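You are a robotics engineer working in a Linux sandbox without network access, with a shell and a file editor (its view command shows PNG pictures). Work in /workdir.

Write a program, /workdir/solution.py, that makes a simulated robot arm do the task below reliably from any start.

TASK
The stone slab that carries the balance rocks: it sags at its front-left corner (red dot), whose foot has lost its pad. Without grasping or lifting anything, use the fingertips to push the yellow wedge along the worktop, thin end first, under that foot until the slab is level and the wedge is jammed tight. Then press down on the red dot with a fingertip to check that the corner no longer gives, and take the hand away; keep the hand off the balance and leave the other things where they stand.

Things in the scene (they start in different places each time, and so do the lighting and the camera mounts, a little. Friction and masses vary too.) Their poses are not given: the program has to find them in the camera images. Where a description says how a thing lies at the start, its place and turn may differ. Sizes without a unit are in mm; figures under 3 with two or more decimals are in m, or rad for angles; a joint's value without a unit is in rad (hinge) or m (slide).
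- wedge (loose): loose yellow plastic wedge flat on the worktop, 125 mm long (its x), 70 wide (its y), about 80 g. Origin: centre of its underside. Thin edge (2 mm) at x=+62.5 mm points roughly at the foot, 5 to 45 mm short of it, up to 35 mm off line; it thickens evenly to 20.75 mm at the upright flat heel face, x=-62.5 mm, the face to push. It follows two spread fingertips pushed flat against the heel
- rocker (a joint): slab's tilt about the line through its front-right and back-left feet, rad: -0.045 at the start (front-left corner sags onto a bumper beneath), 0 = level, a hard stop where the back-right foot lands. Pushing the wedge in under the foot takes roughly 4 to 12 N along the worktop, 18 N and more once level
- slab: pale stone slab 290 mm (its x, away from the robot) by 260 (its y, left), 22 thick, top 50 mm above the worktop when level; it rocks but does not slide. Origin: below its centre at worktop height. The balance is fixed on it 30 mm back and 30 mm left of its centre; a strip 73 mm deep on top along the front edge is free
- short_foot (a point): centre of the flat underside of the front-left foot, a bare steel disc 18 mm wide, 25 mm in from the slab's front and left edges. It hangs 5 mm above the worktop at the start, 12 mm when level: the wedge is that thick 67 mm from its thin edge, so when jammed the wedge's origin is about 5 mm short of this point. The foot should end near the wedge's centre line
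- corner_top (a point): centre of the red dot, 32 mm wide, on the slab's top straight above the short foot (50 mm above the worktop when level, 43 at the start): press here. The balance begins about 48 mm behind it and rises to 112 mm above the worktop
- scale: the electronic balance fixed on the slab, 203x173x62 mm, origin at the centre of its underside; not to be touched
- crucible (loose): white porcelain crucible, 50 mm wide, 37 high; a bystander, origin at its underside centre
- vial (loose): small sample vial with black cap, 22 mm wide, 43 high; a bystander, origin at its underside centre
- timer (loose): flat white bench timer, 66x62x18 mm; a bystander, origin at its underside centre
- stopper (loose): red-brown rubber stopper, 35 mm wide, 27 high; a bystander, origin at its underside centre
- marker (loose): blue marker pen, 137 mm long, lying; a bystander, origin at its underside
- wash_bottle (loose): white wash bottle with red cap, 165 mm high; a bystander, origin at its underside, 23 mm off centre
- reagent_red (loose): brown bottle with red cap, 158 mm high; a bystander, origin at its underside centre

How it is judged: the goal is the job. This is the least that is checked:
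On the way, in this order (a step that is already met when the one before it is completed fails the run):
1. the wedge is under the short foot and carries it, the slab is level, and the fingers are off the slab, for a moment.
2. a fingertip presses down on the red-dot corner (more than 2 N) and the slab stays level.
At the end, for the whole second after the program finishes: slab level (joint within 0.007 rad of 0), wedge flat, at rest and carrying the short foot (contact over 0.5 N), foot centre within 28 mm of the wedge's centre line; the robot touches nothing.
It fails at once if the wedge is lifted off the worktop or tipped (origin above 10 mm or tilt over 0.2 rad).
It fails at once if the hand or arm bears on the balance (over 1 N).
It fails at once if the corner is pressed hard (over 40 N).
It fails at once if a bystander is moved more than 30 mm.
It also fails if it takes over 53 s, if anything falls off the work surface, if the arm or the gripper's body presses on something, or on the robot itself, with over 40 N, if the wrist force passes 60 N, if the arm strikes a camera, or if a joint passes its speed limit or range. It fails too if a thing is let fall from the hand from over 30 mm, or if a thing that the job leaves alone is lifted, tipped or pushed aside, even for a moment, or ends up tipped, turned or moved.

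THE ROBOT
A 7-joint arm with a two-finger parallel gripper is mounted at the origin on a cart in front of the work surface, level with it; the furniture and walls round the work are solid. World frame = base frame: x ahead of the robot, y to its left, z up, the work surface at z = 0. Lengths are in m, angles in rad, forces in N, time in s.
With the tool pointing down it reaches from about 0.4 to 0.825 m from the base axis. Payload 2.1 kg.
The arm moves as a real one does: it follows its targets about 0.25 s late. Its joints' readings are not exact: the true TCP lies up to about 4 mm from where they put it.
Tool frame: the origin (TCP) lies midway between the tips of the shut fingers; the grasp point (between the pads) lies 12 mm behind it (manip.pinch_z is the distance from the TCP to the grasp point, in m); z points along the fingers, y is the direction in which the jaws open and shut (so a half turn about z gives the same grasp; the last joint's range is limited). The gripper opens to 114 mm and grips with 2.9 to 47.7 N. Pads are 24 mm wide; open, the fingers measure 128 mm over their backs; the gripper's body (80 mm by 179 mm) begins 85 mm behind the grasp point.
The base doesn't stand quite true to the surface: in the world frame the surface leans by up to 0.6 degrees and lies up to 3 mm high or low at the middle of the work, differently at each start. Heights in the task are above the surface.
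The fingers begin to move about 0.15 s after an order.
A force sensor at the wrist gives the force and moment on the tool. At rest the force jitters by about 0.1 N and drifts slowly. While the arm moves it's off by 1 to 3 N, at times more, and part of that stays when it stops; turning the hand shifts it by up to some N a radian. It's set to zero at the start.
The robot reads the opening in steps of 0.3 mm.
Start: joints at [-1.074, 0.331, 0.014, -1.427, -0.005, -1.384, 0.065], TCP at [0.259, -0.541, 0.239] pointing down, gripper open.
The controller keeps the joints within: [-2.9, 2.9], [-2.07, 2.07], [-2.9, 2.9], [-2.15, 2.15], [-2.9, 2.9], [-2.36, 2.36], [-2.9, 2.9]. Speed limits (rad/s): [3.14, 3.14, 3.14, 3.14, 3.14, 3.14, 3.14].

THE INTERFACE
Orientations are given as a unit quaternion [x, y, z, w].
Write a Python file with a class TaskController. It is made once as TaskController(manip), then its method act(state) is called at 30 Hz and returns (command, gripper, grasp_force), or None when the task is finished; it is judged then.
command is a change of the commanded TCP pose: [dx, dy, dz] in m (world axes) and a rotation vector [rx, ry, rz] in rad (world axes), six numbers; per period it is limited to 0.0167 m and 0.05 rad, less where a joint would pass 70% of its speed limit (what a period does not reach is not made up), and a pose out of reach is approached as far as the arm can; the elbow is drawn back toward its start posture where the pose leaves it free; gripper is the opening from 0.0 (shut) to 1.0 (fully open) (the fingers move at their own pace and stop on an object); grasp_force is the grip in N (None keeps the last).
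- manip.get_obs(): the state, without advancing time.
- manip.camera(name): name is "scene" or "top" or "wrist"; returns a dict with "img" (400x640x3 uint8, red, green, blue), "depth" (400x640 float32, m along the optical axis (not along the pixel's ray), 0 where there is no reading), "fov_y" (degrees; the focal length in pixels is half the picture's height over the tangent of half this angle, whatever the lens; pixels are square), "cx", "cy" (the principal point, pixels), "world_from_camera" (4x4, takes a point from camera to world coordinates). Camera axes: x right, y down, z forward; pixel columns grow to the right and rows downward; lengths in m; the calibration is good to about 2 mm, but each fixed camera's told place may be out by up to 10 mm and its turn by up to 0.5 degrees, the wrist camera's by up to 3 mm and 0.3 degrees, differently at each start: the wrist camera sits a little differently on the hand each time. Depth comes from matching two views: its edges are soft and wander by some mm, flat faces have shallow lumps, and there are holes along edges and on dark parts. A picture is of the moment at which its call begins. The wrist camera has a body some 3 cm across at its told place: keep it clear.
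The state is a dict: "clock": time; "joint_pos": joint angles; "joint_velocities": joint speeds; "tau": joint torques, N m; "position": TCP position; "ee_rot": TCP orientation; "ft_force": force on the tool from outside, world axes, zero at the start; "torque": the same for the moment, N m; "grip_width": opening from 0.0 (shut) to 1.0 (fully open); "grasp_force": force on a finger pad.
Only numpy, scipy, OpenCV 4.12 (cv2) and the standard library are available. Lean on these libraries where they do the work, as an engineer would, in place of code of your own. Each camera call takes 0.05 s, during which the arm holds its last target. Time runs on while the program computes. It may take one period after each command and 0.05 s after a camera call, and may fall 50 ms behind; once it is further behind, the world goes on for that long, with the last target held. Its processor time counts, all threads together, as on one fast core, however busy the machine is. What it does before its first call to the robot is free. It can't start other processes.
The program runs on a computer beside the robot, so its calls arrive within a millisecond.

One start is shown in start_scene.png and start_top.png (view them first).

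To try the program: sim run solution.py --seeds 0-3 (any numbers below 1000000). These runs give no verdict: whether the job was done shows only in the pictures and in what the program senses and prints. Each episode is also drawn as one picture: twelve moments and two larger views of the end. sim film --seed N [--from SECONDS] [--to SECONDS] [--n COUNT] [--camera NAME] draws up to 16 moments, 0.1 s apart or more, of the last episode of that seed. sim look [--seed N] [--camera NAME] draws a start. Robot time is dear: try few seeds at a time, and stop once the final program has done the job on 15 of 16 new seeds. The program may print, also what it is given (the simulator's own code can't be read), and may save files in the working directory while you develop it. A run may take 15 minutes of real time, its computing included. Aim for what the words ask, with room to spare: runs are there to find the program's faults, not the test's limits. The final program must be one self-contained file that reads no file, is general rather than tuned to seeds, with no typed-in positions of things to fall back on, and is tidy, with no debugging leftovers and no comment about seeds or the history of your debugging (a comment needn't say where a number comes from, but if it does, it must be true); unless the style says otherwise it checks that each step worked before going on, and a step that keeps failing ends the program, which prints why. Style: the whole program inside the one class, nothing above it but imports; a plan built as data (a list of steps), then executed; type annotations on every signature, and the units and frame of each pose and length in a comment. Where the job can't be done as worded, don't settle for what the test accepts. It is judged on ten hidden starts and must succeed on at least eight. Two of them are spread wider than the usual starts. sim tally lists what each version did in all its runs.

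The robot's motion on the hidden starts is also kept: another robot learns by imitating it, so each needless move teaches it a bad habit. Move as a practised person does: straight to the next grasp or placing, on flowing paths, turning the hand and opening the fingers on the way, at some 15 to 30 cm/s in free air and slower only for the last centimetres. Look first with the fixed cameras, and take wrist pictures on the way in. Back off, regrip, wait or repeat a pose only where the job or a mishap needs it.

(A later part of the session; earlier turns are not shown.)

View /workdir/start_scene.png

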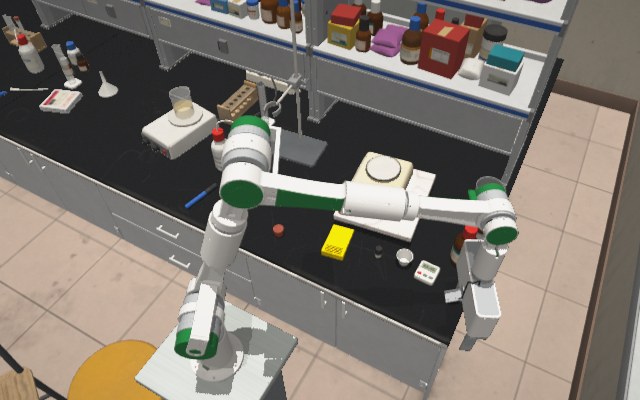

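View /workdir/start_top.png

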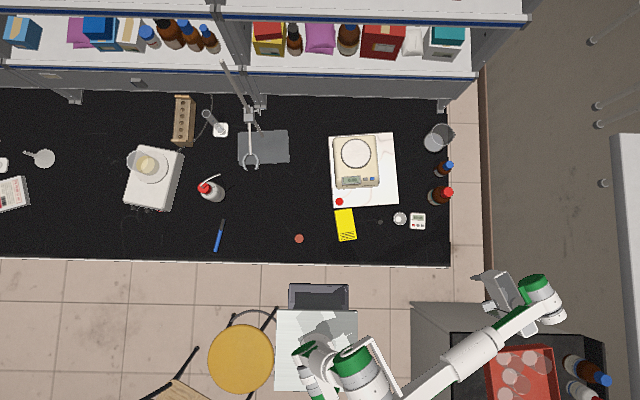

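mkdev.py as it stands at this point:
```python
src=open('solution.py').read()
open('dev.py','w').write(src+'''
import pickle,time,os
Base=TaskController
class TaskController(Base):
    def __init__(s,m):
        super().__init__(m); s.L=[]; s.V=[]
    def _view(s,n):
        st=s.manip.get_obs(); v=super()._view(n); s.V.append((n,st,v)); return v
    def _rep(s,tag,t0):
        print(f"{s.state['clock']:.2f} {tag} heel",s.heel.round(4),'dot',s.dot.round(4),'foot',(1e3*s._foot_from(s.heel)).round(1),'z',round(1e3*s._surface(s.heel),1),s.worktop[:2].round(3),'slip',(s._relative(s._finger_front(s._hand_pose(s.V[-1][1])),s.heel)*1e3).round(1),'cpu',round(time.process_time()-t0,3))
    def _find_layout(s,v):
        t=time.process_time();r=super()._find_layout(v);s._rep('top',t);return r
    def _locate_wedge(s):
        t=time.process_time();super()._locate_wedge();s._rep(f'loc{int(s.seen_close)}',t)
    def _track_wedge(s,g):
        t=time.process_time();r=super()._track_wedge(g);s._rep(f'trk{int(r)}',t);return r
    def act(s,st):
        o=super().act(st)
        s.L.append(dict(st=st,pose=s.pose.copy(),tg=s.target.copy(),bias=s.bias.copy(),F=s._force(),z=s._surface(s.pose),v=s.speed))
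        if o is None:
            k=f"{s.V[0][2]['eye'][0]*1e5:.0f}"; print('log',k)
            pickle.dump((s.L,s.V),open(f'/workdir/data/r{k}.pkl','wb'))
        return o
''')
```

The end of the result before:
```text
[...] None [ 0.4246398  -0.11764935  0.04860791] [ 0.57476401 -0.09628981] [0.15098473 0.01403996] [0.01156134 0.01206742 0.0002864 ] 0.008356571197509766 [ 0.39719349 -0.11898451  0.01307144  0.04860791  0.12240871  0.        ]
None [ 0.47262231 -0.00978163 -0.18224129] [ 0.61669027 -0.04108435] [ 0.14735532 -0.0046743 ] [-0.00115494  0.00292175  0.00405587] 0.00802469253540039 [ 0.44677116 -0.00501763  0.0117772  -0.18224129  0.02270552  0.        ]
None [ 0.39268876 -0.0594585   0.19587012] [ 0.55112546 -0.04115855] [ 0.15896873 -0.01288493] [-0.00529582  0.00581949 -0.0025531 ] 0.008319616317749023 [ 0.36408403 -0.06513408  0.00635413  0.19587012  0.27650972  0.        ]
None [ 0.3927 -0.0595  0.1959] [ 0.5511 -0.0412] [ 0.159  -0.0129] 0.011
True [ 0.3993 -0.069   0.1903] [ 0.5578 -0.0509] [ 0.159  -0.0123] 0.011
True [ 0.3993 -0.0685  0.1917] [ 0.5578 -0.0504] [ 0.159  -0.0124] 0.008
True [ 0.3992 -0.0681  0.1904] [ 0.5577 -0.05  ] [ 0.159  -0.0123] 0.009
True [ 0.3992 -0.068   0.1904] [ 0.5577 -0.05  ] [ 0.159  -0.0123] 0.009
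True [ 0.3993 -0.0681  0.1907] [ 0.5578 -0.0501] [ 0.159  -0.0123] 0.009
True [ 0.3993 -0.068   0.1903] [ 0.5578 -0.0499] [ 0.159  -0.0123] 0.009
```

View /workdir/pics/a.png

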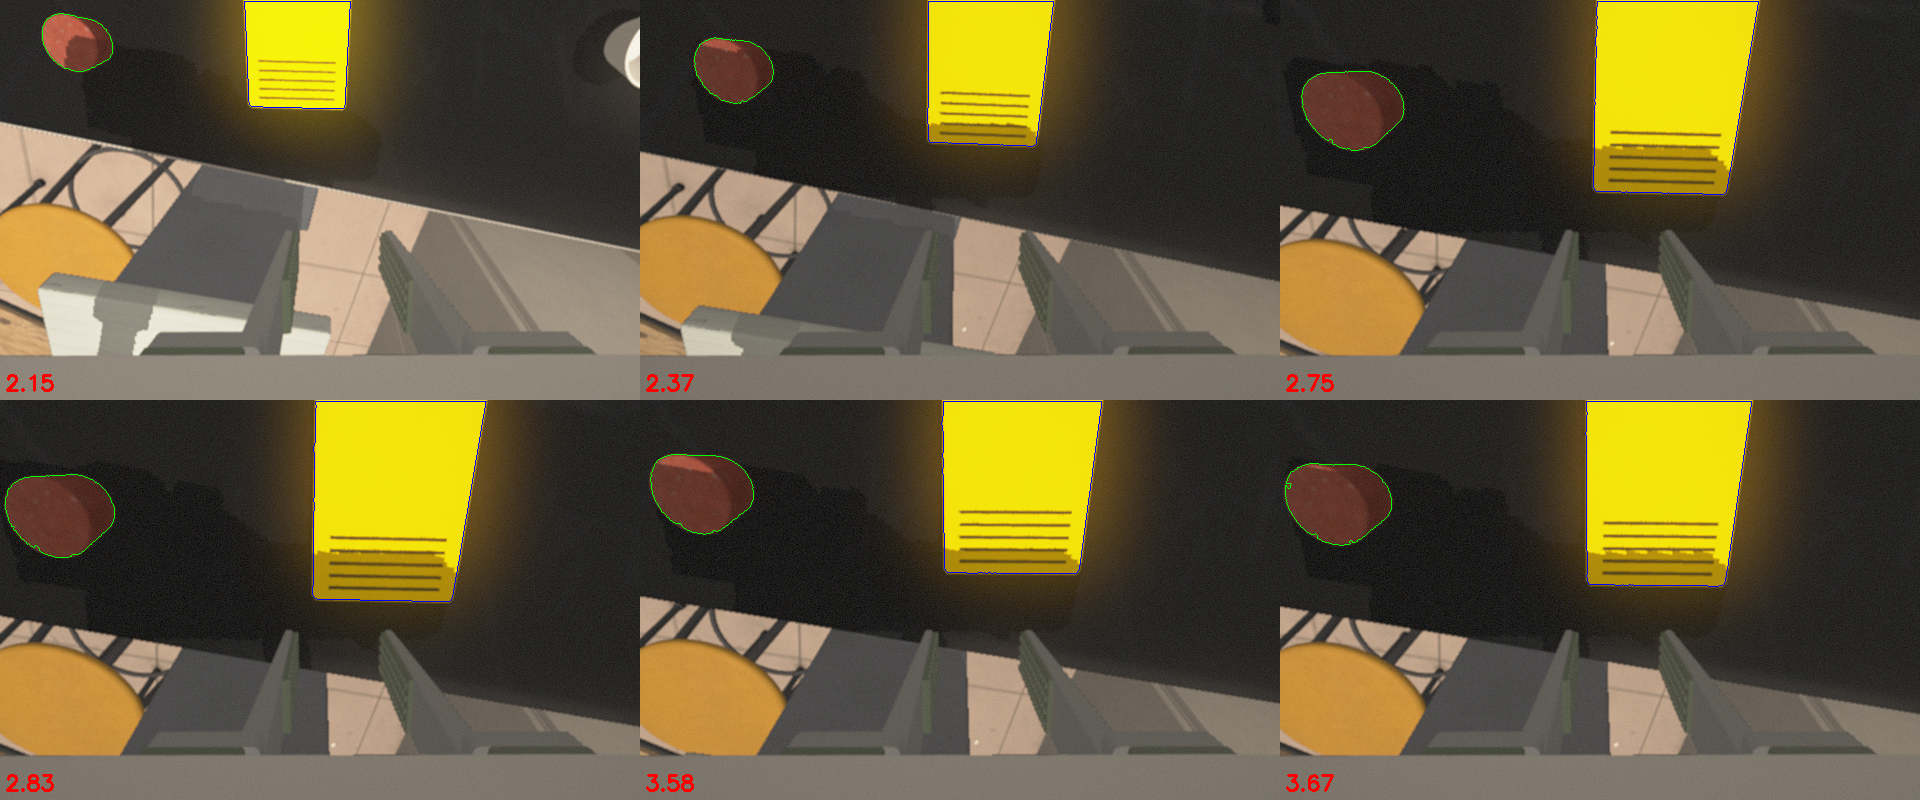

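```bash
cd /workdir; cat > sl.py <<'E'
import pickle,sys,numpy as np
np.set_printoptions(suppress=True,linewidth=220)
L,V=pickle.load(open(f'data/r{sys.argv[1]}.pkl','rb'))
a,b,n=float(sys.argv[2]),float(sys.argv[3]),int(sys.argv[4])
for l in L[::n]:
    t=l['st']['clock']
    if a<=t<=b: print(f"{t:.2f} tg",(l['tg']*1e3).round(1)[:5],'err',((l['pose']-l['tg'])*1e3).round(1),'h %.1f'%((l['pose'][2]-l['z'])*1e3),'F',l['F'].round(1),'v %.3f'%l['v'],'q',l['st']['joint_pos'][[2,3]].round(2),round(l['st']['grip_width'],2))
E
python3 mkdev.py; sim run dev.py --seeds 1; python3 sl.py 42196 0 60 3
```

```text
seed 1: ran (13.23 s)
  peaks (forces smoothed over 0.04 s; joint_speed as a share of its limit): {'wrist_N': 36.78, 'joint_speed': 0.19}
  printed:
    0.00 top heel [ 0.3927 -0.0595  0.1959] dot [ 0.5511 -0.0412] foot [159.  -12.9] z -5.0 [-0.005  0.006] slip [-387.1  327.  1320.1] cpu 0.008
    2.15 loc1 heel [ 0.3992 -0.069   0.1904] dot [ 0.5577 -0.0509] foot [159.  -12.3] z 4.1 [-0.005 -0.003] slip [ 36.   29.  -29.6] cpu 0.02
    2.37 loc1 heel [ 0.3994 -0.0684  0.1899] dot [ 0.5579 -0.0504] foot [159.  -12.2] z 4.1 [-0.005 -0.003] slip [ 22.9  -0.9 -44. ] cpu 0.015
    3.52 trk1 heel [ 0.4093 -0.0668  0.1871] dot [ 0.5579 -0.0504] foot [149.  -11.5] z 4.1 [-0.005 -0.003] slip [-0.6 -1.5  2.9] cpu 0.015
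    3.97 trk1 heel [ 0.428  -0.0646  0.1725] dot [ 0.5579 -0.0504] foot [130.4  -8.3] z 4.0 [-0.005 -0.003] slip [-1.  -1.4  1.3] cpu 0.012
    4.42 trk1 heel [ 0.4431 -0.0629  0.1618] dot [ 0.5579 -0.0504] foot [115.3  -6.2] z 3.9 [-0.005 -0.003] slip [-1.2 -1.4  2.5] cpu 0.014
    4.90 trk1 heel [ 0.4642 -0.0607  0.1463] dot [ 0.5577 -0.0508] foot [93.9 -3.9] z 3.7 [-0.005 -0.003] slip [-1.5 -1.4  3. ] cpu 0.014
    8.25 trk1 heel [ 0.4955 -0.0578  0.1483] dot [ 0.5592 -0.0512] foot [64.1 -2.9] z 3.6 [-0.005 -0.003] slip [-1.6 -1.3  5.4] cpu 0.01
    wedge -2.9 mm short of its nominal seat, foot -2.9 mm off its centre line
    corner gave 0.1 mm under 12.1 N, at 48.7 mm above the worktop
    done: the wedge is jammed and the corner is firm
    log 42196
seed 1 drawn, picture: /workdir/pics/film_7_1.png
1 run
0.00 tg [  259.9  -538.4   236.4 -1124.2     0. ] err [-0.1 -0.6  0.  -0.   4.5  4.8] h 243.5 F [0. 0. 0.] v 0.018 q [ 0.02 -1.43] 1.0
0.15 tg [  261.   -533.    236.4 -1123.7     0.1] err [-1.1 -5.8 -0.  -0.4  4.4  5.2] h 243.4 F [0.4 0.5 0.1] v 0.073 q [ 0.02 -1.43] 1.0
0.25 tg [  263.4  -522.3   236.3 -1119.9     0.9] err [ -3.5 -16.6   0.8  -4.5   2.2   4.4] h 244.2 F [ 0.7  0.1 -0.6] v 0.128 q [ 0.02 -1.43] 0.98
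0.35 tg [  266.9  -506.2   236.  -1107.7     3.5] err [ -6.7 -30.    2.  -16.8  -2.4   2.4] h 245.1 F [ 0.1 -0.1  0.5] v 0.183 q [ 0.02 -1.44] 0.87
0.45 tg [  271.7  -484.7   235.3 -1079.5     9.4] err [-10.1 -44.    2.8 -42.5  -8.8   0.7] h 245.2 F [-0.3 -0.2  0.2] v 0.238 q [ 0.02 -1.46] 0.75
0.55 tg [  277.5  -458.3   234.  -1026.7    20.4] err [-13.3 -57.6   4.  -86.1 -18.5  -0.4] h 245.0 F [0.9 1.4 1. ] v 0.280 q [ 0.02 -1.48] 0.64
0.65 tg [ 283.5 -431.   232.1 -952.9   35.9] err [ -16.   -67.     5.6 -140.1  -29.7   -1.5] h 244.5 F [ 0.3 -0.1 -1.5] v 0.280 q [ 0.02 -1.52] 0.52
0.75 tg [ 289.5 -403.8  229.5 -862.1   54.9] err [ -16.5  -71.1    7.2 -192.3  -40.6   -1.2] h 243.4 F [ 1.   0.8 -2.6] v 0.280 q [ 0.02 -1.56] 0.41
0.85 tg [ 295.5 -376.6  226.1 -757.6   76.8] err [ -15.8  -72.5    8.9 -237.9  -51.5   -1.1] h 241.7 F [-0.6 -0.6 -0.9] v 0.280 q [ 0.04 -1.6 ] 0.39
0.95 tg [ 301.4 -349.6  222.1 -642.8  100.8] err [ -15.2  -72.1   10.5 -275.3  -59.4   -1.4] h 239.1 F [ 0.8  0.1 -0.1] v 0.280 q [ 0.05 -1.64] 0.39
1.05 tg [ 307.4 -322.7  217.1 -521.9  126.2] err [ -14.6  -70.9   12.3 -301.1  -65.1   -1.9] h 235.8 F [-1.3 -0.1  1.9] v 0.280 q [ 0.07 -1.68] 0.39
1.15 tg [ 313.2 -295.9  211.3 -399.   151.9] err [ -14.1  -69.4   14.1 -315.6  -68.3   -2.5] h 231.7 F [-1.5 -0.9 -2.1] v 0.280 q [ 0.09 -1.72] 0.39
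1.25 tg [ 319.1 -269.4  204.4 -278.3  177.2] err [ -13.6  -67.6   16.2 -318.3  -69.    -3. ] h 226.7 F [0.6 0.5 0.2] v 0.280 q [ 0.11 -1.76] 0.39
1.35 tg [ 324.9 -243.3  196.3 -164.1  201.1] err [ -13.3  -65.9   18.6 -309.   -67.1   -3.2] h 220.9 F [0.4 0.4 1. ] v 0.280 q [ 0.13 -1.79] 0.39
1.45 tg [ 330.5 -217.5  186.9  -60.3  222.8] err [ -13.1  -64.1   21.4 -286.7  -62.7   -2.8] h 214.2 F [ 2.9  1.9 -0.9] v 0.280 q [ 0.16 -1.82] 0.39
1.55 tg [ 336.1 -192.4  175.9   29.5  241.7] err [ -13.1  -62.1   24.8 -252.6  -55.3   -1.7] h 206.4 F [0.4 1.4 0.3] v 0.280 q [ 0.18 -1.86] 0.39
1.65 tg [ 341.4 -168.   163.2  102.2  256.9] err [ -12.7  -59.7   28.7 -211.4  -46.1   -0.7] h 197.4 F [-0.6  3.1 -0.6] v 0.280 q [ 0.21 -1.89] 0.39
1.75 tg [ 346.5 -144.8  148.4  155.2  268. ] err [ -12.   -56.7   33.2 -162.9  -35.8   -0.2] h 187.0 F [-0.   1.4 -0.9] v 0.280 q [ 0.23 -1.92] 0.39
1.85 tg [ 351.3 -123.2  131.2  186.8  274.6] err [ -10.6  -52.4   39.4 -106.   -26.2   -1.3] h 176.0 F [1.6 1.4 3.9] v 0.280 q [ 0.26 -1.95] 0.39
1.95 tg [ 355.5 -103.9  111.4  195.9  276.5] err [ -9.2 -47.3  45.7 -46.7 -14.9  -1.4] h 162.4 F [ 2.5  1.9 -0.8] v 0.280 q [ 0.28 -1.98] 0.39
2.05 tg [359.1 -87.8  89.1 195.9 276.5] err [ -7.9 -41.   52.   -0.9  -5.3  -1.2] h 146.3 F [0.3 1.4 0.6] v 0.276 q [ 0.29 -2.  ] 0.39
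2.15 tg [361.6 -76.6  66.9 195.9 276.5] err [ -6.  -31.8  55.6  24.1   0.2  -1. ] h 118.0 F [ 1.1  3.1 -0.4] v 0.236 q [ 0.3  -2.03] 0.39
2.30 tg [366.9 -75.3  51.6 192.7 256.4] err [-6.8 -8.7 40.7 39.8 24.6  0.1] h 87.9 F [ 2.   1.8 -0. ] v 0.196 q [ 0.31 -2.06] 0.39
2.45 tg [369.4 -74.2  37.  191.2 247.8] err [-4.6  3.7 30.3 40.9 25.4 -0. ] h 63.0 F [ 0.6 -0.1  0.2] v 0.155 q [ 0.3  -2.08] 0.39
2.55 tg [370.5 -73.6  25.1 190.5 244.1] err [-3.3  6.8 28.4 37.2 21.2  0.1] h 49.2 F [ 0.6  1.4 -0.8] v 0.115 q [ 0.29 -2.09] 0.39
2.65 tg [370.9 -73.6  16.7 190.2 242.5] err [-1.5  8.3 24.2 32.4 14.9  0.2] h 36.7 F [1.1 1.4 0.8] v 0.074 q [ 0.27 -2.1 ] 0.39
2.75 tg [374.1 -73.3  14.9 189.9 231.6] err [-3.4  8.3 14.1 27.2 20.   0.5] h 24.8 F [-0.2  0.3  0.3] v 0.045 q [ 0.25 -2.11] 0.39
2.85 tg [378.7 -72.4  14.7 189.9 217. ] err [-7.2  6.6  4.4 21.8 30.7  0.7] h 14.9 F [ 0.4  0.2 -1. ] v 0.045 q [ 0.23 -2.11] 0.39
2.95 tg [383.3 -71.5  14.5 189.9 202.6] err [-9.9  4.2 -1.5 15.5 38.1  0.1] h 8.8 F [-0.6 -0.2 -0.4] v 0.045 q [ 0.21 -2.11] 0.39
3.05 tg [387.9 -70.7  14.3 188.7 188.1] err [-11.8   2.5  -4.4  11.9  42.1   0.6] h 5.7 F [ 0.2 -0.7 -0.4] v 0.045 q [ 0.2  -2.11] 0.39
3.15 tg [392.5 -70.2  14.1 184.9 173.3] err [-13.6   1.3  -5.9  11.7  45.3   1.2] h 4.0 F [0.5 0.1 0.6] v 0.045 q [ 0.19 -2.11] 0.39
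3.25 tg [397.2 -69.7  13.9 181.1 158.6] err [-14.9   0.6  -6.5  11.8  47.1   1.7] h 3.2 F [ 0.5  0.7 -0.6] v 0.045 q [ 0.18 -2.11] 0.39
3.35 tg [401.8 -69.2  13.7 177.3 144. ] err [-14.7   0.3  -6.5  11.7  46.6   1.7] h 3.1 F [-0.9 -0.8 -0.2] v 0.045 q [ 0.17 -2.11] 0.39
3.45 tg [406.5 -68.6  13.6 173.6 129.6] err [-14.    0.4  -6.4  12.6  45.3   1.6] h 3.0 F [-0.1  0.2  0.6] v 0.045 q [ 0.16 -2.11] 0.39
3.60 tg [411.1 -68.1  13.4 170.1 115.4] err [-11.    0.9  -6.2  11.4  36.9   1.5] h 3.0 F [ 0.1 -0.1 -1.1] v 0.045 q [ 0.14 -2.1 ] 0.39
3.70 tg [415.7 -67.6  13.2 167.  101.3] err [-11.5   0.9  -6.1  11.7  38.4   1.4] h 3.0 F [-0.1 -0.4 -0.6] v 0.045 q [ 0.14 -2.1 ] 0.39
3.80 tg [420.4 -67.   13.  164.   87.3] err [-12.2   0.8  -5.9  11.9  40.1   1.3] h 3.0 F [ 0.7 -0.2  0.1] v 0.045 q [ 0.13 -2.1 ] 0.39
3.90 tg [425.  -66.4  12.8 161.   73.4] err [-12.4   0.8  -5.8  12.   40.7   1.2] h 3.0 F [-0.7  0.1 -0.2] v 0.045 q [ 0.12 -2.1 ] 0.39
4.05 tg [429.7 -65.9  12.6 158.2  59.7] err [-10.3   1.   -5.7  10.5  34.    1.1] h 2.8 F [0.1 0.7 0.2] v 0.045 q [ 0.11 -2.09] 0.39
4.15 tg [434.3 -65.3  12.4 155.3  46. ] err [-11.1   0.9  -5.7  10.8  36.2   1.2] h 2.7 F [ 0.3 -0.3  0.4] v 0.045 q [ 0.11 -2.09] 0.39
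4.25 tg [438.9 -64.8  12.2 152.6  32.4] err [-11.9   0.8  -5.8  11.1  38.6   1.2] h 2.5 F [-0.  -0.7 -0. ] v 0.045 q [ 0.1  -2.09] 0.39
4.35 tg [443.6 -64.2  12.  150.   18.9] err [-12.4   0.7  -5.8  11.1  39.8   1.3] h 2.3 F [ 0.3 -0.2  1. ] v 0.045 q [ 0.09 -2.09] 0.39
4.50 tg [448.2 -63.7  11.8 147.4   5.6] err [-14.    0.3  -6.   11.8  42.5   2.7] h 1.9 F [-2.8  0.6  4.1] v 0.045 q [ 0.08 -2.09] 0.39
4.60 tg [452.7 -63.1  11.7 145.    0. ] err [-13.2   0.1  -6.1  10.1  32.7   1.7] h 1.8 F [-1.4 -0.6  2.5] v 0.045 q [ 0.08 -2.09] 0.39
4.70 tg [457.2 -62.6  11.7 142.7   0. ] err [-13.2   0.2  -6.2   9.5  20.8   1.6] h 1.6 F [-1.7 -1.1  1.3] v 0.045 q [ 0.07 -2.09] 0.39
4.80 tg [461.7 -62.1  11.7 140.8   0. ] err [-13.    0.4  -6.3   7.7  12.5   1.5] h 1.6 F [-2.  -0.2  1.9] v 0.045 q [ 0.07 -2.08] 0.39
4.90 tg [465.7 -61.6  11.7 139.5   0. ] err [-12.3   0.7  -6.3   3.8   8.1   1.6] h 1.5 F [-2.1 -0.3  1.3] v 0.039 q [ 0.07 -2.07] 0.39
5.05 tg [469.1 -61.1  11.6 137.9   0. ] err [-8.4  1.6 -6.4  5.7  3.7  1.5] h 1.5 F [-2.  -0.3  0.3] v 0.032 q [ 0.06 -2.06] 0.39
5.15 tg [472.  -60.8  11.6 136.9   0. ] err [-8.3  1.6 -6.4  6.4  4.   1.6] h 1.5 F [-1.6 -0.4  1. ] v 0.027 q [ 0.06 -2.05] 0.39
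5.25 tg [474.3 -60.5  11.6 136.1   0. ] err [-7.5  1.5 -6.4  6.2  3.8  1.5] h 1.5 F [-1.6  0.2 -0.7] v 0.022 q [ 0.06 -2.04] 0.39
5.35 tg [476.3 -60.2  11.6 135.6   0. ] err [-6.6  1.6 -6.4  5.7  3.8  1.5] h 1.5 F [-1.6 -0.7 -0.1] v 0.019 q [ 0.05 -2.03] 0.39
5.45 tg [478.  -60.   11.6 135.2   0. ] err [-5.6  1.6 -6.4  5.4  3.8  1.4] h 1.5 F [-1.2 -0.3 -0.6] v 0.016 q [ 0.05 -2.03] 0.39
5.55 tg [479.4 -59.9  11.6 134.9   0. ] err [-4.8  1.7 -6.4  5.   3.9  1.4] h 1.5 F [-0.8 -0.3 -0.3] v 0.013 q [ 0.04 -2.02] 0.39
5.65 tg [480.5 -59.7  11.6 134.6   0. ] err [-4.1  1.8 -6.4  4.6  4.   1.4] h 1.5 F [-1.  -0.1 -1.2] v 0.011 q [ 0.04 -2.02] 0.39
5.75 tg [481.5 -59.6  11.6 134.6   0. ] err [-3.5  1.8 -6.4  3.8  4.   1.3] h 1.6 F [-1.   0.5 -1.1] v 0.010 q [ 0.04 -2.01] 0.39
5.85 tg [482.5 -59.4  11.6 134.6   0. ] err [-3.1  1.8 -6.3  3.7  4.   1.3] h 1.6 F [-1.1 -0.1 -1.1] v 0.010 q [ 0.03 -2.01] 0.39
5.95 tg [483.5 -59.3  11.6 134.6   0. ] err [-3.   1.8 -6.3  3.7  4.   1.3] h 1.6 F [-1.5 -0.  -1.3] v 0.010 q [ 0.03 -2.  ] 0.39
6.05 tg [484.5 -59.2  11.6 134.6   0. ] err [-2.9  1.8 -6.3  3.7  4.   1.3] h 1.6 F [-0.9 -0.3 -0.8] v 0.010 q [ 0.03 -2.  ] 0.39
6.15 tg [485.5 -59.   11.6 134.6   0. ] err [-3.3  1.7 -6.3  3.7  5.1  1.4] h 1.6 F [-1.8 -0.1 -0.2] v 0.010 q [ 0.02 -2.  ] 0.39
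6.25 tg [486.5 -58.9  11.5 134.6   0. ] err [-4.   1.6 -6.3  3.9  6.7  1.5] h 1.6 F [-3.3  0.2  1.7] v 0.010 q [ 0.02 -2.  ] 0.39
6.35 tg [487.5 -58.8  11.5 134.6   0. ] err [-4.7  1.4 -6.3  4.6  8.2  1.7] h 1.6 F [-5.  -0.2  3. ] v 0.010 q [ 0.02 -1.99] 0.39
6.45 tg [488.4 -58.6  11.5 134.6   0. ] err [-5.5  1.2 -6.3  5.7  9.7  2. ] h 1.6 F [-6.4  0.3  4.9] v 0.010 q [ 0.01 -1.99] 0.39
6.55 tg [489.4 -58.5  11.5 134.6   0. ] err [-6.3  0.9 -6.3  7.1 11.4  2.2] h 1.6 F [-7.3  0.8  6.4] v 0.010 q [ 0.01 -1.99] 0.39
6.65 tg [490.4 -58.4  11.5 134.6   0. ] err [-7.2  0.7 -6.3  8.6 13.2  2.5] h 1.6 F [-8.4  0.9  7.5] v 0.010 q [ 0.01 -1.99] 0.39
6.75 tg [491.4 -58.2  11.5 134.6   0. ] err [-8.1  0.5 -6.3  9.  15.1  2.7] h 1.6 F [-9.3  1.2  8.9] v 0.010 q [ 0.   -1.98] 0.39
6.85 tg [492.4 -58.1  11.5 134.6   0. ] err [-9.   0.3 -6.3  9.1 16.9  3. ] h 1.6 F [-10.4   1.5   9.9] v 0.010 q [ 0.   -1.98] 0.39
6.95 tg [493.4 -58.   11.5 134.6   0. ] err [-9.9  0.1 -6.3  9.3 18.6  2.6] h 1.6 F [-11.3   1.7  10.3] v 0.010 q [-0.   -1.98] 0.39
7.05 tg [494.4 -57.8  11.5 134.6   0. ] err [-10.8  -0.1  -6.3   9.4  20.7   2.6] h 1.5 F [-12.1   1.3  11.7] v 0.010 q [-0.01 -1.98] 0.39
7.15 tg [495.4 -57.7  11.5 134.6   0. ] err [-11.7  -0.2  -6.3   9.4  22.6   2.8] h 1.5 F [-13.5   1.5  13.4] v 0.010 q [-0.01 -1.97] 0.39
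7.25 tg [496.4 -57.6  11.5 134.6   0. ] err [-12.6  -0.4  -6.3   9.4  24.7   3.1] h 1.5 F [-14.8   1.4  14.6] v 0.010 q [-0.01 -1.97] 0.39
7.35 tg [497.4 -57.4  11.5 134.6   0. ] err [-13.5  -0.5  -6.3   9.2  26.6   3.5] h 1.5 F [-16.1   1.3  15.9] v 0.010 q [-0.01 -1.97] 0.39
7.45 tg [498.4 -57.3  11.5 134.6   0. ] err [-14.4  -0.7  -6.3   9.2  28.7   3.8] h 1.5 F [-16.8   1.6  17.3] v 0.010 q [-0.01 -1.97] 0.39
7.55 tg [499.3 -57.2  11.5 134.6   0. ] err [-15.3  -0.8  -6.3   9.1  30.7   4.1] h 1.5 F [-18.2   1.6  18.5] v 0.010 q [-0.02 -1.96] 0.39
7.65 tg [500.3 -57.   11.5 134.6   0. ] err [-16.2  -1.   -6.3   9.   32.6   4.4] h 1.5 F [-19.2   1.5  19.3] v 0.010 q [-0.02 -1.96] 0.39
7.75 tg [501.3 -56.9  11.5 134.6   0. ] err [-17.1  -1.1  -6.3   8.8  34.6   4.8] h 1.5 F [-20.3   1.6  21.3] v 0.010 q [-0.02 -1.96] 0.39
7.85 tg [502.3 -56.8  11.5 134.6   0. ] err [-18.   -1.3  -6.3   8.8  36.7   5.1] h 1.5 F [-21.5   2.3  22.3] v 0.010 q [-0.02 -1.96] 0.39
7.95 tg [503.1 -56.7  11.4 134.6   0. ] err [-18.7  -1.4  -6.4   8.7  38.7   5.3] h 1.4 F [-22.1   2.1  23.5] v 0.007 q [-0.02 -1.96] 0.39
8.05 tg [503.6 -56.6  11.4 134.6   0. ] err [-19.2  -1.5  -6.4   8.5  40.7   5.9] h 1.4 F [-23.4   2.5  24.4] v 0.004 q [-0.02 -1.95] 0.39
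8.15 tg [503.9 -56.6  11.4 134.6   0. ] err [-19.5  -1.5  -6.4   8.4  42.4   6.1] h 1.4 F [-24.2   2.3  25.8] v 0.003 q [-0.03 -1.95] 0.39
8.25 tg [503.6 -56.6  11.9 134.6   0. ] err [-19.1  -1.5  -6.8   8.4  43.6   6.3] h 1.4 F [-25.    2.4  26.3] v 0.018 q [-0.03 -1.95] 0.39
8.40 tg [499.9 -57.2  15.9 134.7   0. ] err [-15.4  -0.9 -10.8   8.3  44.9   6.4] h 1.4 F [-25.3   2.5  27. ] v 0.073 q [-0.03 -1.95] 0.39
8.50 tg [494.9 -58.   25.6 135.4   0. ] err [-10.4  -0.1 -20.5   7.5  44.5   6.5] h 1.4 F [-24.3   2.5  25.2] v 0.128 q [-0.03 -1.95] 0.39
8.60 tg [494.6 -58.4  41.9 137.6   0. ] err [-10.    0.3 -36.5   4.7  41.1   7. ] h 1.8 F [-19.7   2.4   1.9] v 0.183 q [-0.03 -1.95] 0.39
8.70 tg [503.5 -57.6  61.9 141.7   0. ] err [-18.6  -0.6 -53.2   0.1  34.8   5.3] h 5.1 F [-10.5  -0.8 -10.8] v 0.238 q [-0.03 -1.95] 0.39
8.80 tg [519.8 -55.9  78.6 146.    0. ] err [-34.3  -3.3 -58.1  -4.3  30.9   4.2] h 16.9 F [-7.3 -1.3 -7.3] v 0.222 q [-0.04 -1.95] 0.39
8.90 tg [537.6 -53.8  85.9 148.1   0. ] err [-32.2  -3.8 -44.8   0.5  -2.6  -1.4] h 37.6 F [-0.2 -2.1 -0.5] v 0.182 q [-0.03 -1.91] 0.39
9.00 tg [551.6 -52.2  80.7 148.3   0. ] err [-35.5  -0.9 -22.7   0.5  -0.7   1.1] h 54.6 F [-0.1 -0.5 -0.8] v 0.142 q [-0.03 -1.87] 0.38
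9.10 tg [557.2 -51.5  70.8 148.3   0. ] err [-26.3  -1.5   0.7   0.6  -4.9  -0.3] h 68.2 F [ 0.  -0.9  0.6] v 0.102 q [-0.02 -1.82] 0.29
9.20 tg [558.9 -51.2  63.6 148.3   0. ] err [-12.3  -0.4  12.3   1.9 -12.5  -1.9] h 72.6 F [1.5 0.2 1.7] v 0.060 q [-0.02 -1.79] 0.18
9.30 tg [559.2 -51.2  60.8 148.3   0. ] err [-5.7  1.5 12.   3.8 -6.1 -0.6] h 69.6 F [0. 0. 0.] v 0.012 q [-0.01 -1.77] 0.06
9.40 tg [559.2 -51.2  59.6 148.3   0. ] err [-2.7  2.8  7.9  5.3  0.8  0.7] h 64.3 F [-0.3  0.3 -0.7] v 0.012 q [-0.01 -1.76] 0.01
9.50 tg [559.2 -51.2  58.4 148.3   0. ] err [-1.2  3.1  5.1  5.3  4.4  1.4] h 60.3 F [ 0.1 -0.2 -0.2] v 0.012 q [-0.01 -1.75] 0.0
9.60 tg [559.2 -51.2  57.2 148.3   0. ] err [-0.3  2.   3.8  3.4  5.7  1.3] h 57.8 F [-0.   0.2  0.3] v 0.012 q [-0.01 -1.75] 0.0
9.70 tg [559.2 -51.2  56.  148.3   0. ] err [0.2 1.2 3.2 2.1 5.6 1.3] h 56.0 F [ 0.2 -0.1  0.2] v 0.012 q [-0.01 -1.75] 0.0
9.80 tg [559.2 -51.2  54.8 148.3   0. ] err [1.  0.8 3.2 1.5 4.4 1. ] h 54.8 F [-0.4 -0.3  0.5] v 0.012 q [-0.01 -1.75] 0.0
9.90 tg [559.2 -51.2  53.6 148.3   0. ] err [2.  0.7 3.6 1.2 2.5 0.7] h 54.0 F [-0.4 -0.1 -0.3] v 0.012 q [-0.01 -1.75] 0.0
10.00 tg [559.2 -51.2  52.4 148.3   0. ] err [2.5 0.3 3.9 0.4 0.8 0.4] h 53.1 F [ 0.1  0.2 -0.3] v 0.012 q [-0.01 -1.75] 0.0
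10.10 tg [559.2 -51.2  51.2 148.3   0. ] err [ 1.5 -0.3  3.4 -0.7  1.7  0.4] h 51.4 F [ 0.4  0.1 -0.3] v 0.012 q [-0.01 -1.76] 0.0
10.20 tg [559.2 -51.2  50.  148.3   0. ] err [ 0.6 -0.8  2.8 -1.5  2.5  0.5] h 49.6 F [0.1 0.1 0.4] v 0.012 q [-0.01 -1.76] 0.0
10.30 tg [559.2 -51.2  48.8 148.3   0. ] err [ 0.3 -1.1  3.2 -1.9  2.5  0.3] h 48.8 F [ 0.2 -0.1  2.2] v 0.012 q [-0.01 -1.76] 0.0
10.40 tg [559.2 -51.2  48.8 148.3   0. ] err [ 0.3 -1.1  3.1 -1.7  2.3  0.2] h 48.7 F [0.1 0.8 7.3] v -0.000 q [-0.01 -1.76] 0.0
10.50 tg [559.2 -51.2  48.9 148.3   0. ] err [ 0.3 -1.1  3.  -1.5  2.3 -0.1] h 48.7 F [-0.1  0.7 10.1] v -0.001 q [-0.02 -1.76] 0.0
10.60 tg [559.2 -51.2  49.  148.3   0. ] err [ 0.2 -1.1  2.8 -1.4  2.1 -0.2] h 48.7 F [-0.5  0.8 11.6] v -0.002 q [-0.02 -1.76] 0.0
10.70 tg [559.2 -51.2  49.8 148.3   0. ] err [ 0.3 -1.   2.1 -1.4  1.9 -0.3] h 48.7 F [-0.8  0.9 12.1] v 0.018 q [-0.02 -1.76] 0.0
10.80 tg [558.4 -51.3  55.2 148.3   0. ] err [ 1.1 -0.9 -3.4 -1.4  1.8 -0.3] h 48.7 F [-0.9  0.9 11.8] v 0.073 q [-0.02 -1.76] 0.0
10.90 tg [556.3 -51.6  66.  148.3   0. ] err [  3.2  -0.6 -14.2  -1.4   1.7  -0.3] h 48.7 F [-0.2  0.8 11.2] v 0.128 q [-0.02 -1.76] 0.0
11.00 tg [552.  -52.3  81.9 148.3   0. ] err [  7.4   0.  -29.8  -1.6   0.3  -0.2] h 48.9 F [ 1.3 -0.4 -0.6] v 0.183 q [-0.02 -1.76] 0.0
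11.10 tg [544.3 -53.4 102.5 148.3   0. ] err [ 10.2   1.  -45.3  -1.8   9.1   1.6] h 53.9 F [-0.6 -0.1 -0.3] v 0.238 q [-0.02 -1.76] 0.0
11.20 tg [535.  -54.8 121.7 148.3   0. ] err [ 14.5   1.9 -52.7  -2.   11.5   2. ] h 65.7 F [-0.6  0.5 -0.2] v 0.200 q [-0.02 -1.76] 0.0
11.30 tg [526.2 -56.1 136.6 148.3   0. ] err [ 18.7   2.4 -49.8  -1.6   8.7   1.3] h 83.5 F [-0.8  1.3  0.1] v 0.160 q [-0.02 -1.76] 0.0
11.40 tg [518.7 -57.2 147.6 148.3   0. ] err [ 19.1   2.5 -42.4  -1.4   7.3   1. ] h 101.8 F [ 0.8 -0.3 -2.1] v 0.120 q [-0.03 -1.76] 0.0
11.50 tg [513.2 -58.1 155.  148.3   0. ] err [ 17.4   2.1 -32.9  -1.4   5.3   0.5] h 118.7 F [-0.6 -0.4 -0.9] v 0.079 q [-0.03 -1.76] 0.0
11.60 tg [510.1 -58.5 158.8 148.3   0. ] err [ 14.2   1.4 -22.3  -1.2   2.4   0. ] h 133.1 F [-1.6  0.2 -0.3] v 0.035 q [-0.04 -1.76] 0.0
11.70 tg [509.8 -58.6 159.2 148.3   0. ] err [  8.9   0.7 -12.   -0.9   0.4  -0.3] h 143.7 F [-0.7 -0.1 -1.1] v 0.018 q [-0.04 -1.76] 0.0
11.80 tg [509.8 -58.6 159.2 148.3   0. ] err [ 3.2  0.2 -6.  -0.7  3.5  0.4] h 149.7 F [ 0.1  0.5 -0. ] v 0.018 q [-0.04 -1.76] 0.0
11.90 tg [509.8 -58.6 159.2 148.3   0. ] err [-0.3  0.1 -3.3 -0.5  6.7  1.2] h 152.4 F [-0.2  0.4  0.3] v 0.018 q [-0.04 -1.77] 0.0
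```

```bash
cd /workdir; cat > lag.py <<'E'
import pickle,sys,numpy as np
np.set_printoptions(suppress=True,linewidth=220,precision=1)
L,V=pickle.load(open(f'data/r{sys.argv[1]}.pkl','rb'))
t=np.array([l['st']['clock'] for l in L]);P=np.array([l['pose'] for l in L]);S=np.array([l['tg']-l['bias'] for l in L]);B=np.array([l['bias'] for l in L])
ts=np.r_[t[1:]-1/30,t[-1]]
def ex(d,tau):
    lags=d-tau*np.log(1-(np.arange(8)+.5)/8)
    return np.stack([np.mean([np.interp(t-g,ts,S[:,j]) for g in lags],0) for j in range(6)],1)
m=(t>.5)&(t<4.2)
r=sorted((((P-ex(d,tau))[m,:3].std(0).sum(),d,tau) for d in np.arange(.08,.25,.005) for tau in np.arange(.01,.16,.01)));print(r[:3])
E=P-ex(.143,.09);E2=P-ex(*r[0][1:])
for i in range(0,int(sys.argv[2]),4): print('%.2f'%t[i],E[i]*1e3,E2[i]*1e3,B[i]*1e3,L[i]['st']['ft_force'])
E
python3 lag.py 42196 200
```

View /workdir/pics/film_7_1.png

```text
[(np.float64(0.0027565978870950254), np.float64(0.14000000000000007), np.float64(0.14)), (np.float64(0.002805606472881292), np.float64(0.13000000000000006), np.float64(0.15000000000000002)), (np.float64(0.002821118008151227), np.float64(0.15000000000000008), np.float64(0.13))]
0.00 [-0.1 -0.6  0.  -0.   4.5  4.8] [-0.1 -0.6  0.  -0.   4.5  4.8] [0. 0. 0. 0. 0. 0.] [0. 0. 0.]
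0.18 [-0.1 -0.6  0.   0.   4.4  4.9] [-0.1 -0.6  0.   0.   4.4  4.9] [0.1 0.  0.  0.1 1.  1.1] [0.3 0.4 0. ]
0.32 [-0.4 -2.1  1.5 -0.7  1.9  3.5] [-0.3 -1.4  1.5 -0.6  1.8  3.4] [ 0.  -0.2  0.2 -0.   1.4  1.8] [0.3 0.1 0.6]
0.45 [-1.3 -4.4  1.9 -1.9  0.8  2. ] [-0.7 -1.6  1.9 -1.   0.8  1.8] [-0.2 -1.   0.6 -0.4  1.3  2. ] [-0.3 -0.2  0.2]
0.58 [-2.4 -7.2  2.4 -5.3 -0.2  1.1] [-1.1 -1.3  2.2 -1.   0.5  0.8] [-0.6 -2.1  0.9 -1.1  1.1  1.8] [0.7 1.9 0.7]
0.72 [ -3.4 -10.5   3.  -15.2  -2.1   0.6] [-1.3 -1.3  2.6 -2.8  0.5  0.5] [-1.2 -3.7  1.3 -3.3  0.6  1.6] [ 1.1 -0.2 -1.8]
0.85 [ -2.9 -12.9   3.5 -26.7  -5.9   0.7] [-0.3 -1.4  2.8 -2.5 -0.8  0.7] [-1.6 -5.5  1.8 -7.5 -0.5  1.4] [-0.6 -0.6 -0.9]
0.98 [ -2.6 -13.9   3.9 -39.1  -8.8   0. ] [ 0.2 -1.3  2.8 -2.8 -1.2  0.1] [ -1.8  -7.3   2.2 -13.5  -2.1   1.1] [ 1.3 -0.4 -0.1]
1.12 [ -2.3 -14.2   4.2 -48.7 -11.4  -1. ] [ 0.5 -1.5  2.7 -2.7 -1.7 -0.9] [ -2.   -8.8   2.6 -20.5  -3.9   0.7] [-1.1 -0.5 -0.6]
1.25 [ -2.  -14.2   4.5 -55.9 -13.4  -1.9] [ 0.8 -1.5  2.5 -3.2 -2.3 -1.9] [ -2.  -10.    3.  -27.8  -5.9   0.2] [0.6 0.5 0.2]
1.38 [ -1.9 -14.1   4.9 -59.4 -14.7  -2.6] [ 0.8 -1.6  2.3 -3.2 -2.8 -2.4] [ -2.  -10.9   3.4 -34.5  -7.7  -0.3] [2.3 1.4 1. ]
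1.52 [ -2.  -14.1   5.3 -56.9 -15.   -2.2] [ 0.7 -1.8  2.2 -0.9 -3.1 -2. ] [ -1.9 -11.6   3.8 -39.7  -9.3  -0.8] [ 0.9 -0.7  0.6]
1.65 [ -2.1 -13.7   6.  -52.2 -13.4  -1.2] [ 0.5 -1.7  2.2  0.  -2.3 -1. ] [ -2.  -12.1   4.2 -42.8 -10.3  -0.9] [-0.6  3.1 -0.6]
1.78 [ -1.6 -13.    6.9 -45.1 -12.6  -1. ] [ 0.9 -1.4  2.2  0.1 -3.  -0.9] [ -2.  -12.4   4.7 -43.9 -10.8  -1. ] [-0.7  1.6  0.8]
1.92 [ -0.6 -11.5   9.  -32.1 -13.5  -2. ] [ 1.9 -0.3  3.3  3.1 -6.  -1.9] [ -1.7 -12.3   5.5 -42.3 -11.4  -1.1] [1.2 1.2 1.4]
2.05 [ -0.5 -11.2  10.3 -21.6 -11.5  -2.2] [ 1.7 -0.9  3.4  1.5 -6.5 -2.2] [ -1.5 -12.1   6.5 -38.7 -11.6  -1.4] [0.3 1.4 0.6]
2.23 [ -0.2 -10.   12.3  -4.8  -8.7  -2. ] [ 1.6 -1.4  3.3  1.9 -7.  -1.9] [ -1.2 -11.8   7.6 -32.9 -11.2  -1.6] [ 3.4  1.9 -1.1]
2.37 [-0.  -7.1 12.6  2.1 -7.7 -1.4] [ 1.3 -1.2  4.   2.4 -7.5 -1.3] [ -1.  -11.1   8.8 -25.7 -10.4  -1.5] [1.6 2.  0.5]
2.55 [-0.8 -2.9 11.6  6.3 -2.1 -1.4] [ 0.5 -0.9  4.6  4.  -5.8 -1.4] [ -1.   -9.4   9.4 -18.8  -8.7  -1.5] [ 0.6  1.4 -0.8]
2.68 [-0.3 -1.3 10.   6.2 -2.7 -1.3] [ 0.7 -1.1  4.6  3.8 -6.7 -1.3] [ -0.8  -7.8   9.6 -13.3  -7.4  -1.5] [0.8 0.1 0.7]
2.82 [-0.  -0.6  8.9  5.7 -3.4 -0.9] [ 0.4 -0.8  4.3  3.5 -5.6 -0.9] [-0.7 -6.2  9.6 -9.1 -6.5 -1.4] [0.1 0.5 0.9]
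2.95 [-1.  -1.3  6.4  3.2 -0.1 -1.4] [-0.1 -1.7  3.2  1.1 -3.5 -1.4] [-0.7 -5.1  9.1 -6.1 -5.4 -1.3] [-0.3  0.6 -0.1]
3.08 [-2.5 -2.1  4.   0.9  3.6 -0.6] [-1.2 -2.4  2.7 -0.6 -1.2 -0.6] [-0.8 -4.5  8.4 -4.7 -4.2 -1.3] [ 0.5  0.7 -0.7]
3.22 [-4.9 -2.8  2.  -1.   8.2  0.3] [-2.8 -2.8  2.  -2.2  1.2  0.3] [-0.8 -4.5  8.4 -4.7 -4.2 -1.3] [ 0.8  1.  -0.5]
3.35 [-4.8 -3.1  1.6 -1.6  8.8  0.4] [-2.8 -3.   1.6 -3.   1.9  0.4] [-0.8 -4.5  8.4 -4.7 -4.2 -1.3] [-0.6  0.1 -0.5]
3.48 [-4.  -2.8  1.7 -0.4  7.7  0.3] [-1.9 -2.6  1.7 -2.   0.9  0.3] [-0.8 -4.5  8.4 -4.7 -4.2 -1.3] [ 0.8  0.9 -0.6]
3.67 [-3.5 -2.6  1.9  0.7  7.2  0.1] [-1.5 -2.4  1.9 -1.   0.9  0.1] [-0.8 -4.5  8.4 -4.7 -4.2 -1.3] [-0.1  1.  -0.8]
3.80 [-2.9 -2.5  2.1  0.5  5.4  0.1] [-1.2 -2.3  2.  -0.8  0.1  0.1] [-0.8 -4.5  8.4 -4.7 -4.2 -1.3] [ 1.   0.7 -0.2]
3.93 [-2.8 -2.5  2.3  0.5  4.9 -0.1] [-0.9 -2.3  2.2 -0.8 -0.7 -0.1] [-0.8 -4.5  8.4 -4.7 -4.2 -1.3] [-0.7  0.9 -1.6]
4.12 [-3.  -2.6  2.3  0.7  5.7 -0.1] [-1.  -2.3  2.3 -0.6 -0.4 -0.1] [-0.8 -4.5  8.4 -4.7 -4.2 -1.3] [0.8 0.7 0.2]
4.25 [-2.7 -2.6  2.3  0.3  4.8 -0.1] [-1.  -2.4  2.2 -0.8 -0.4 -0.1] [-0.8 -4.5  8.4 -4.7 -4.2 -1.3] [ 0.3  0.1 -0.3]
4.38 [-4.  -2.6  2.3  0.3  8.7  0.5] [-2.1 -2.4  2.2 -0.8  3.2  0.5] [-0.8 -4.5  8.4 -4.7 -4.2 -1.3] [0.2 0.8 0.2]
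4.57 [-5.6 -3.5  2.1  0.8 11.6  0.5] [-3.5 -3.3  2.  -0.4  5.6  0.5] [-0.8 -4.5  8.4 -4.7 -4.2 -1.3] [-1.1  0.6  2.1]
4.70 [-4.2 -3.2  2.1 -0.4  8.5  0.3] [-2.5 -3.   2.  -1.4  3.5  0.3] [-0.8 -4.5  8.4 -4.7 -4.2 -1.3] [-1.4 -0.3  1. ]
4.83 [-3.6 -2.8  2.  -2.4  5.   0.2] [-1.7 -2.6  2.  -3.4  1.9  0.2] [-0.8 -4.5  8.4 -4.7 -4.2 -1.3] [-1.6  0.6  1.3]
5.02 [-2.6 -2.1  2.  -2.3  0.3  0.3] [-0.6 -1.8  2.  -3.2 -0.6  0.3] [-0.8 -4.5  8.4 -4.7 -4.2 -1.3] [-1.5  0.1  0.8]
5.15 [-2.3 -2.1  2.  -1.  -0.2  0.3] [-0.7 -1.9  2.  -1.6 -0.2  0.3] [-0.8 -4.5  8.4 -4.7 -4.2 -1.3] [-1.3  0.5  0.7]
5.28 [-2.2 -2.3  2.  -0.6 -0.4  0.2] [-0.8 -2.1  2.  -1.2 -0.4  0.2] [-0.8 -4.5  8.4 -4.7 -4.2 -1.3] [-1.4  0.4 -0.6]
5.42 [-2.1 -2.3  2.  -0.6 -0.3  0.2] [-0.9 -2.2  2.  -1.  -0.3  0.2] [-0.8 -4.5  8.4 -4.7 -4.2 -1.3] [-1.   0.5 -1.1]
5.55 [-1.9 -2.4  2.  -0.6 -0.3  0.1] [-0.9 -2.3  2.  -1.  -0.3  0.1] [-0.8 -4.5  8.4 -4.7 -4.2 -1.3] [-0.5  0.5 -0.6]
5.68 [-1.8 -2.4  2.  -1.  -0.2  0.1] [-0.9 -2.3  2.  -1.2 -0.2  0.1] [-0.8 -4.5  8.4 -4.7 -4.2 -1.3] [-0.8  0.8 -1.4]
5.82 [-1.6 -2.4  2.1 -1.2 -0.2  0.1] [-1.  -2.3  2.1 -1.4 -0.2  0.1] [-0.8 -4.5  8.4 -4.7 -4.2 -1.3] [-0.9  0.7 -1.6]
5.95 [-1.5 -2.4  2.1 -1.1 -0.2  0. ] [-1.  -2.4  2.1 -1.1 -0.2  0. ] [-0.8 -4.5  8.4 -4.7 -4.2 -1.3] [-1.2  0.8 -1.6]
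6.08 [-1.4 -2.5  2.1 -1.  -0.2  0. ] [-1.  -2.4  2.1 -1.  -0.2  0. ] [-0.8 -4.5  8.4 -4.7 -4.2 -1.3] [-0.4  0.4 -1.1]
6.22 [-2.3 -2.6  2.1 -0.9  2.   0.2] [-1.9 -2.5  2.1 -0.9  2.   0.2] [-0.8 -4.5  8.4 -4.7 -4.2 -1.3] [-2.5  0.9  0.8]
6.35 [-3.3 -2.8  2.1 -0.1  4.1  0.4] [-2.9 -2.8  2.1 -0.1  4.1  0.4] [-0.8 -4.5  8.4 -4.7 -4.2 -1.3] [-4.7  0.7  2.7]
6.48 [-4.3 -3.1  2.1  1.5  6.1  0.8] [-3.9 -3.1  2.1  1.5  6.1  0.8] [-0.8 -4.5  8.4 -4.7 -4.2 -1.3] [-6.4  1.2  5.1]
6.62 [-5.4 -3.5  2.1  3.5  8.4  1.1] [-5.  -3.4  2.1  3.5  8.4  1.1] [-0.8 -4.5  8.4 -4.7 -4.2 -1.3] [-7.8  1.6  6.7]
6.75 [-6.6 -3.8  2.1  4.3 10.9  1.4] [-6.2 -3.7  2.1  4.3 10.9  1.4] [-0.8 -4.5  8.4 -4.7 -4.2 -1.3] [-9.   2.   8.6]
6.88 [-7.8 -4.   2.1  4.4 13.3  1.7] [-7.4 -3.9  2.1  4.4 13.3  1.7] [-0.8 -4.5  8.4 -4.7 -4.2 -1.3] [-10.3   2.5   9.8]
```

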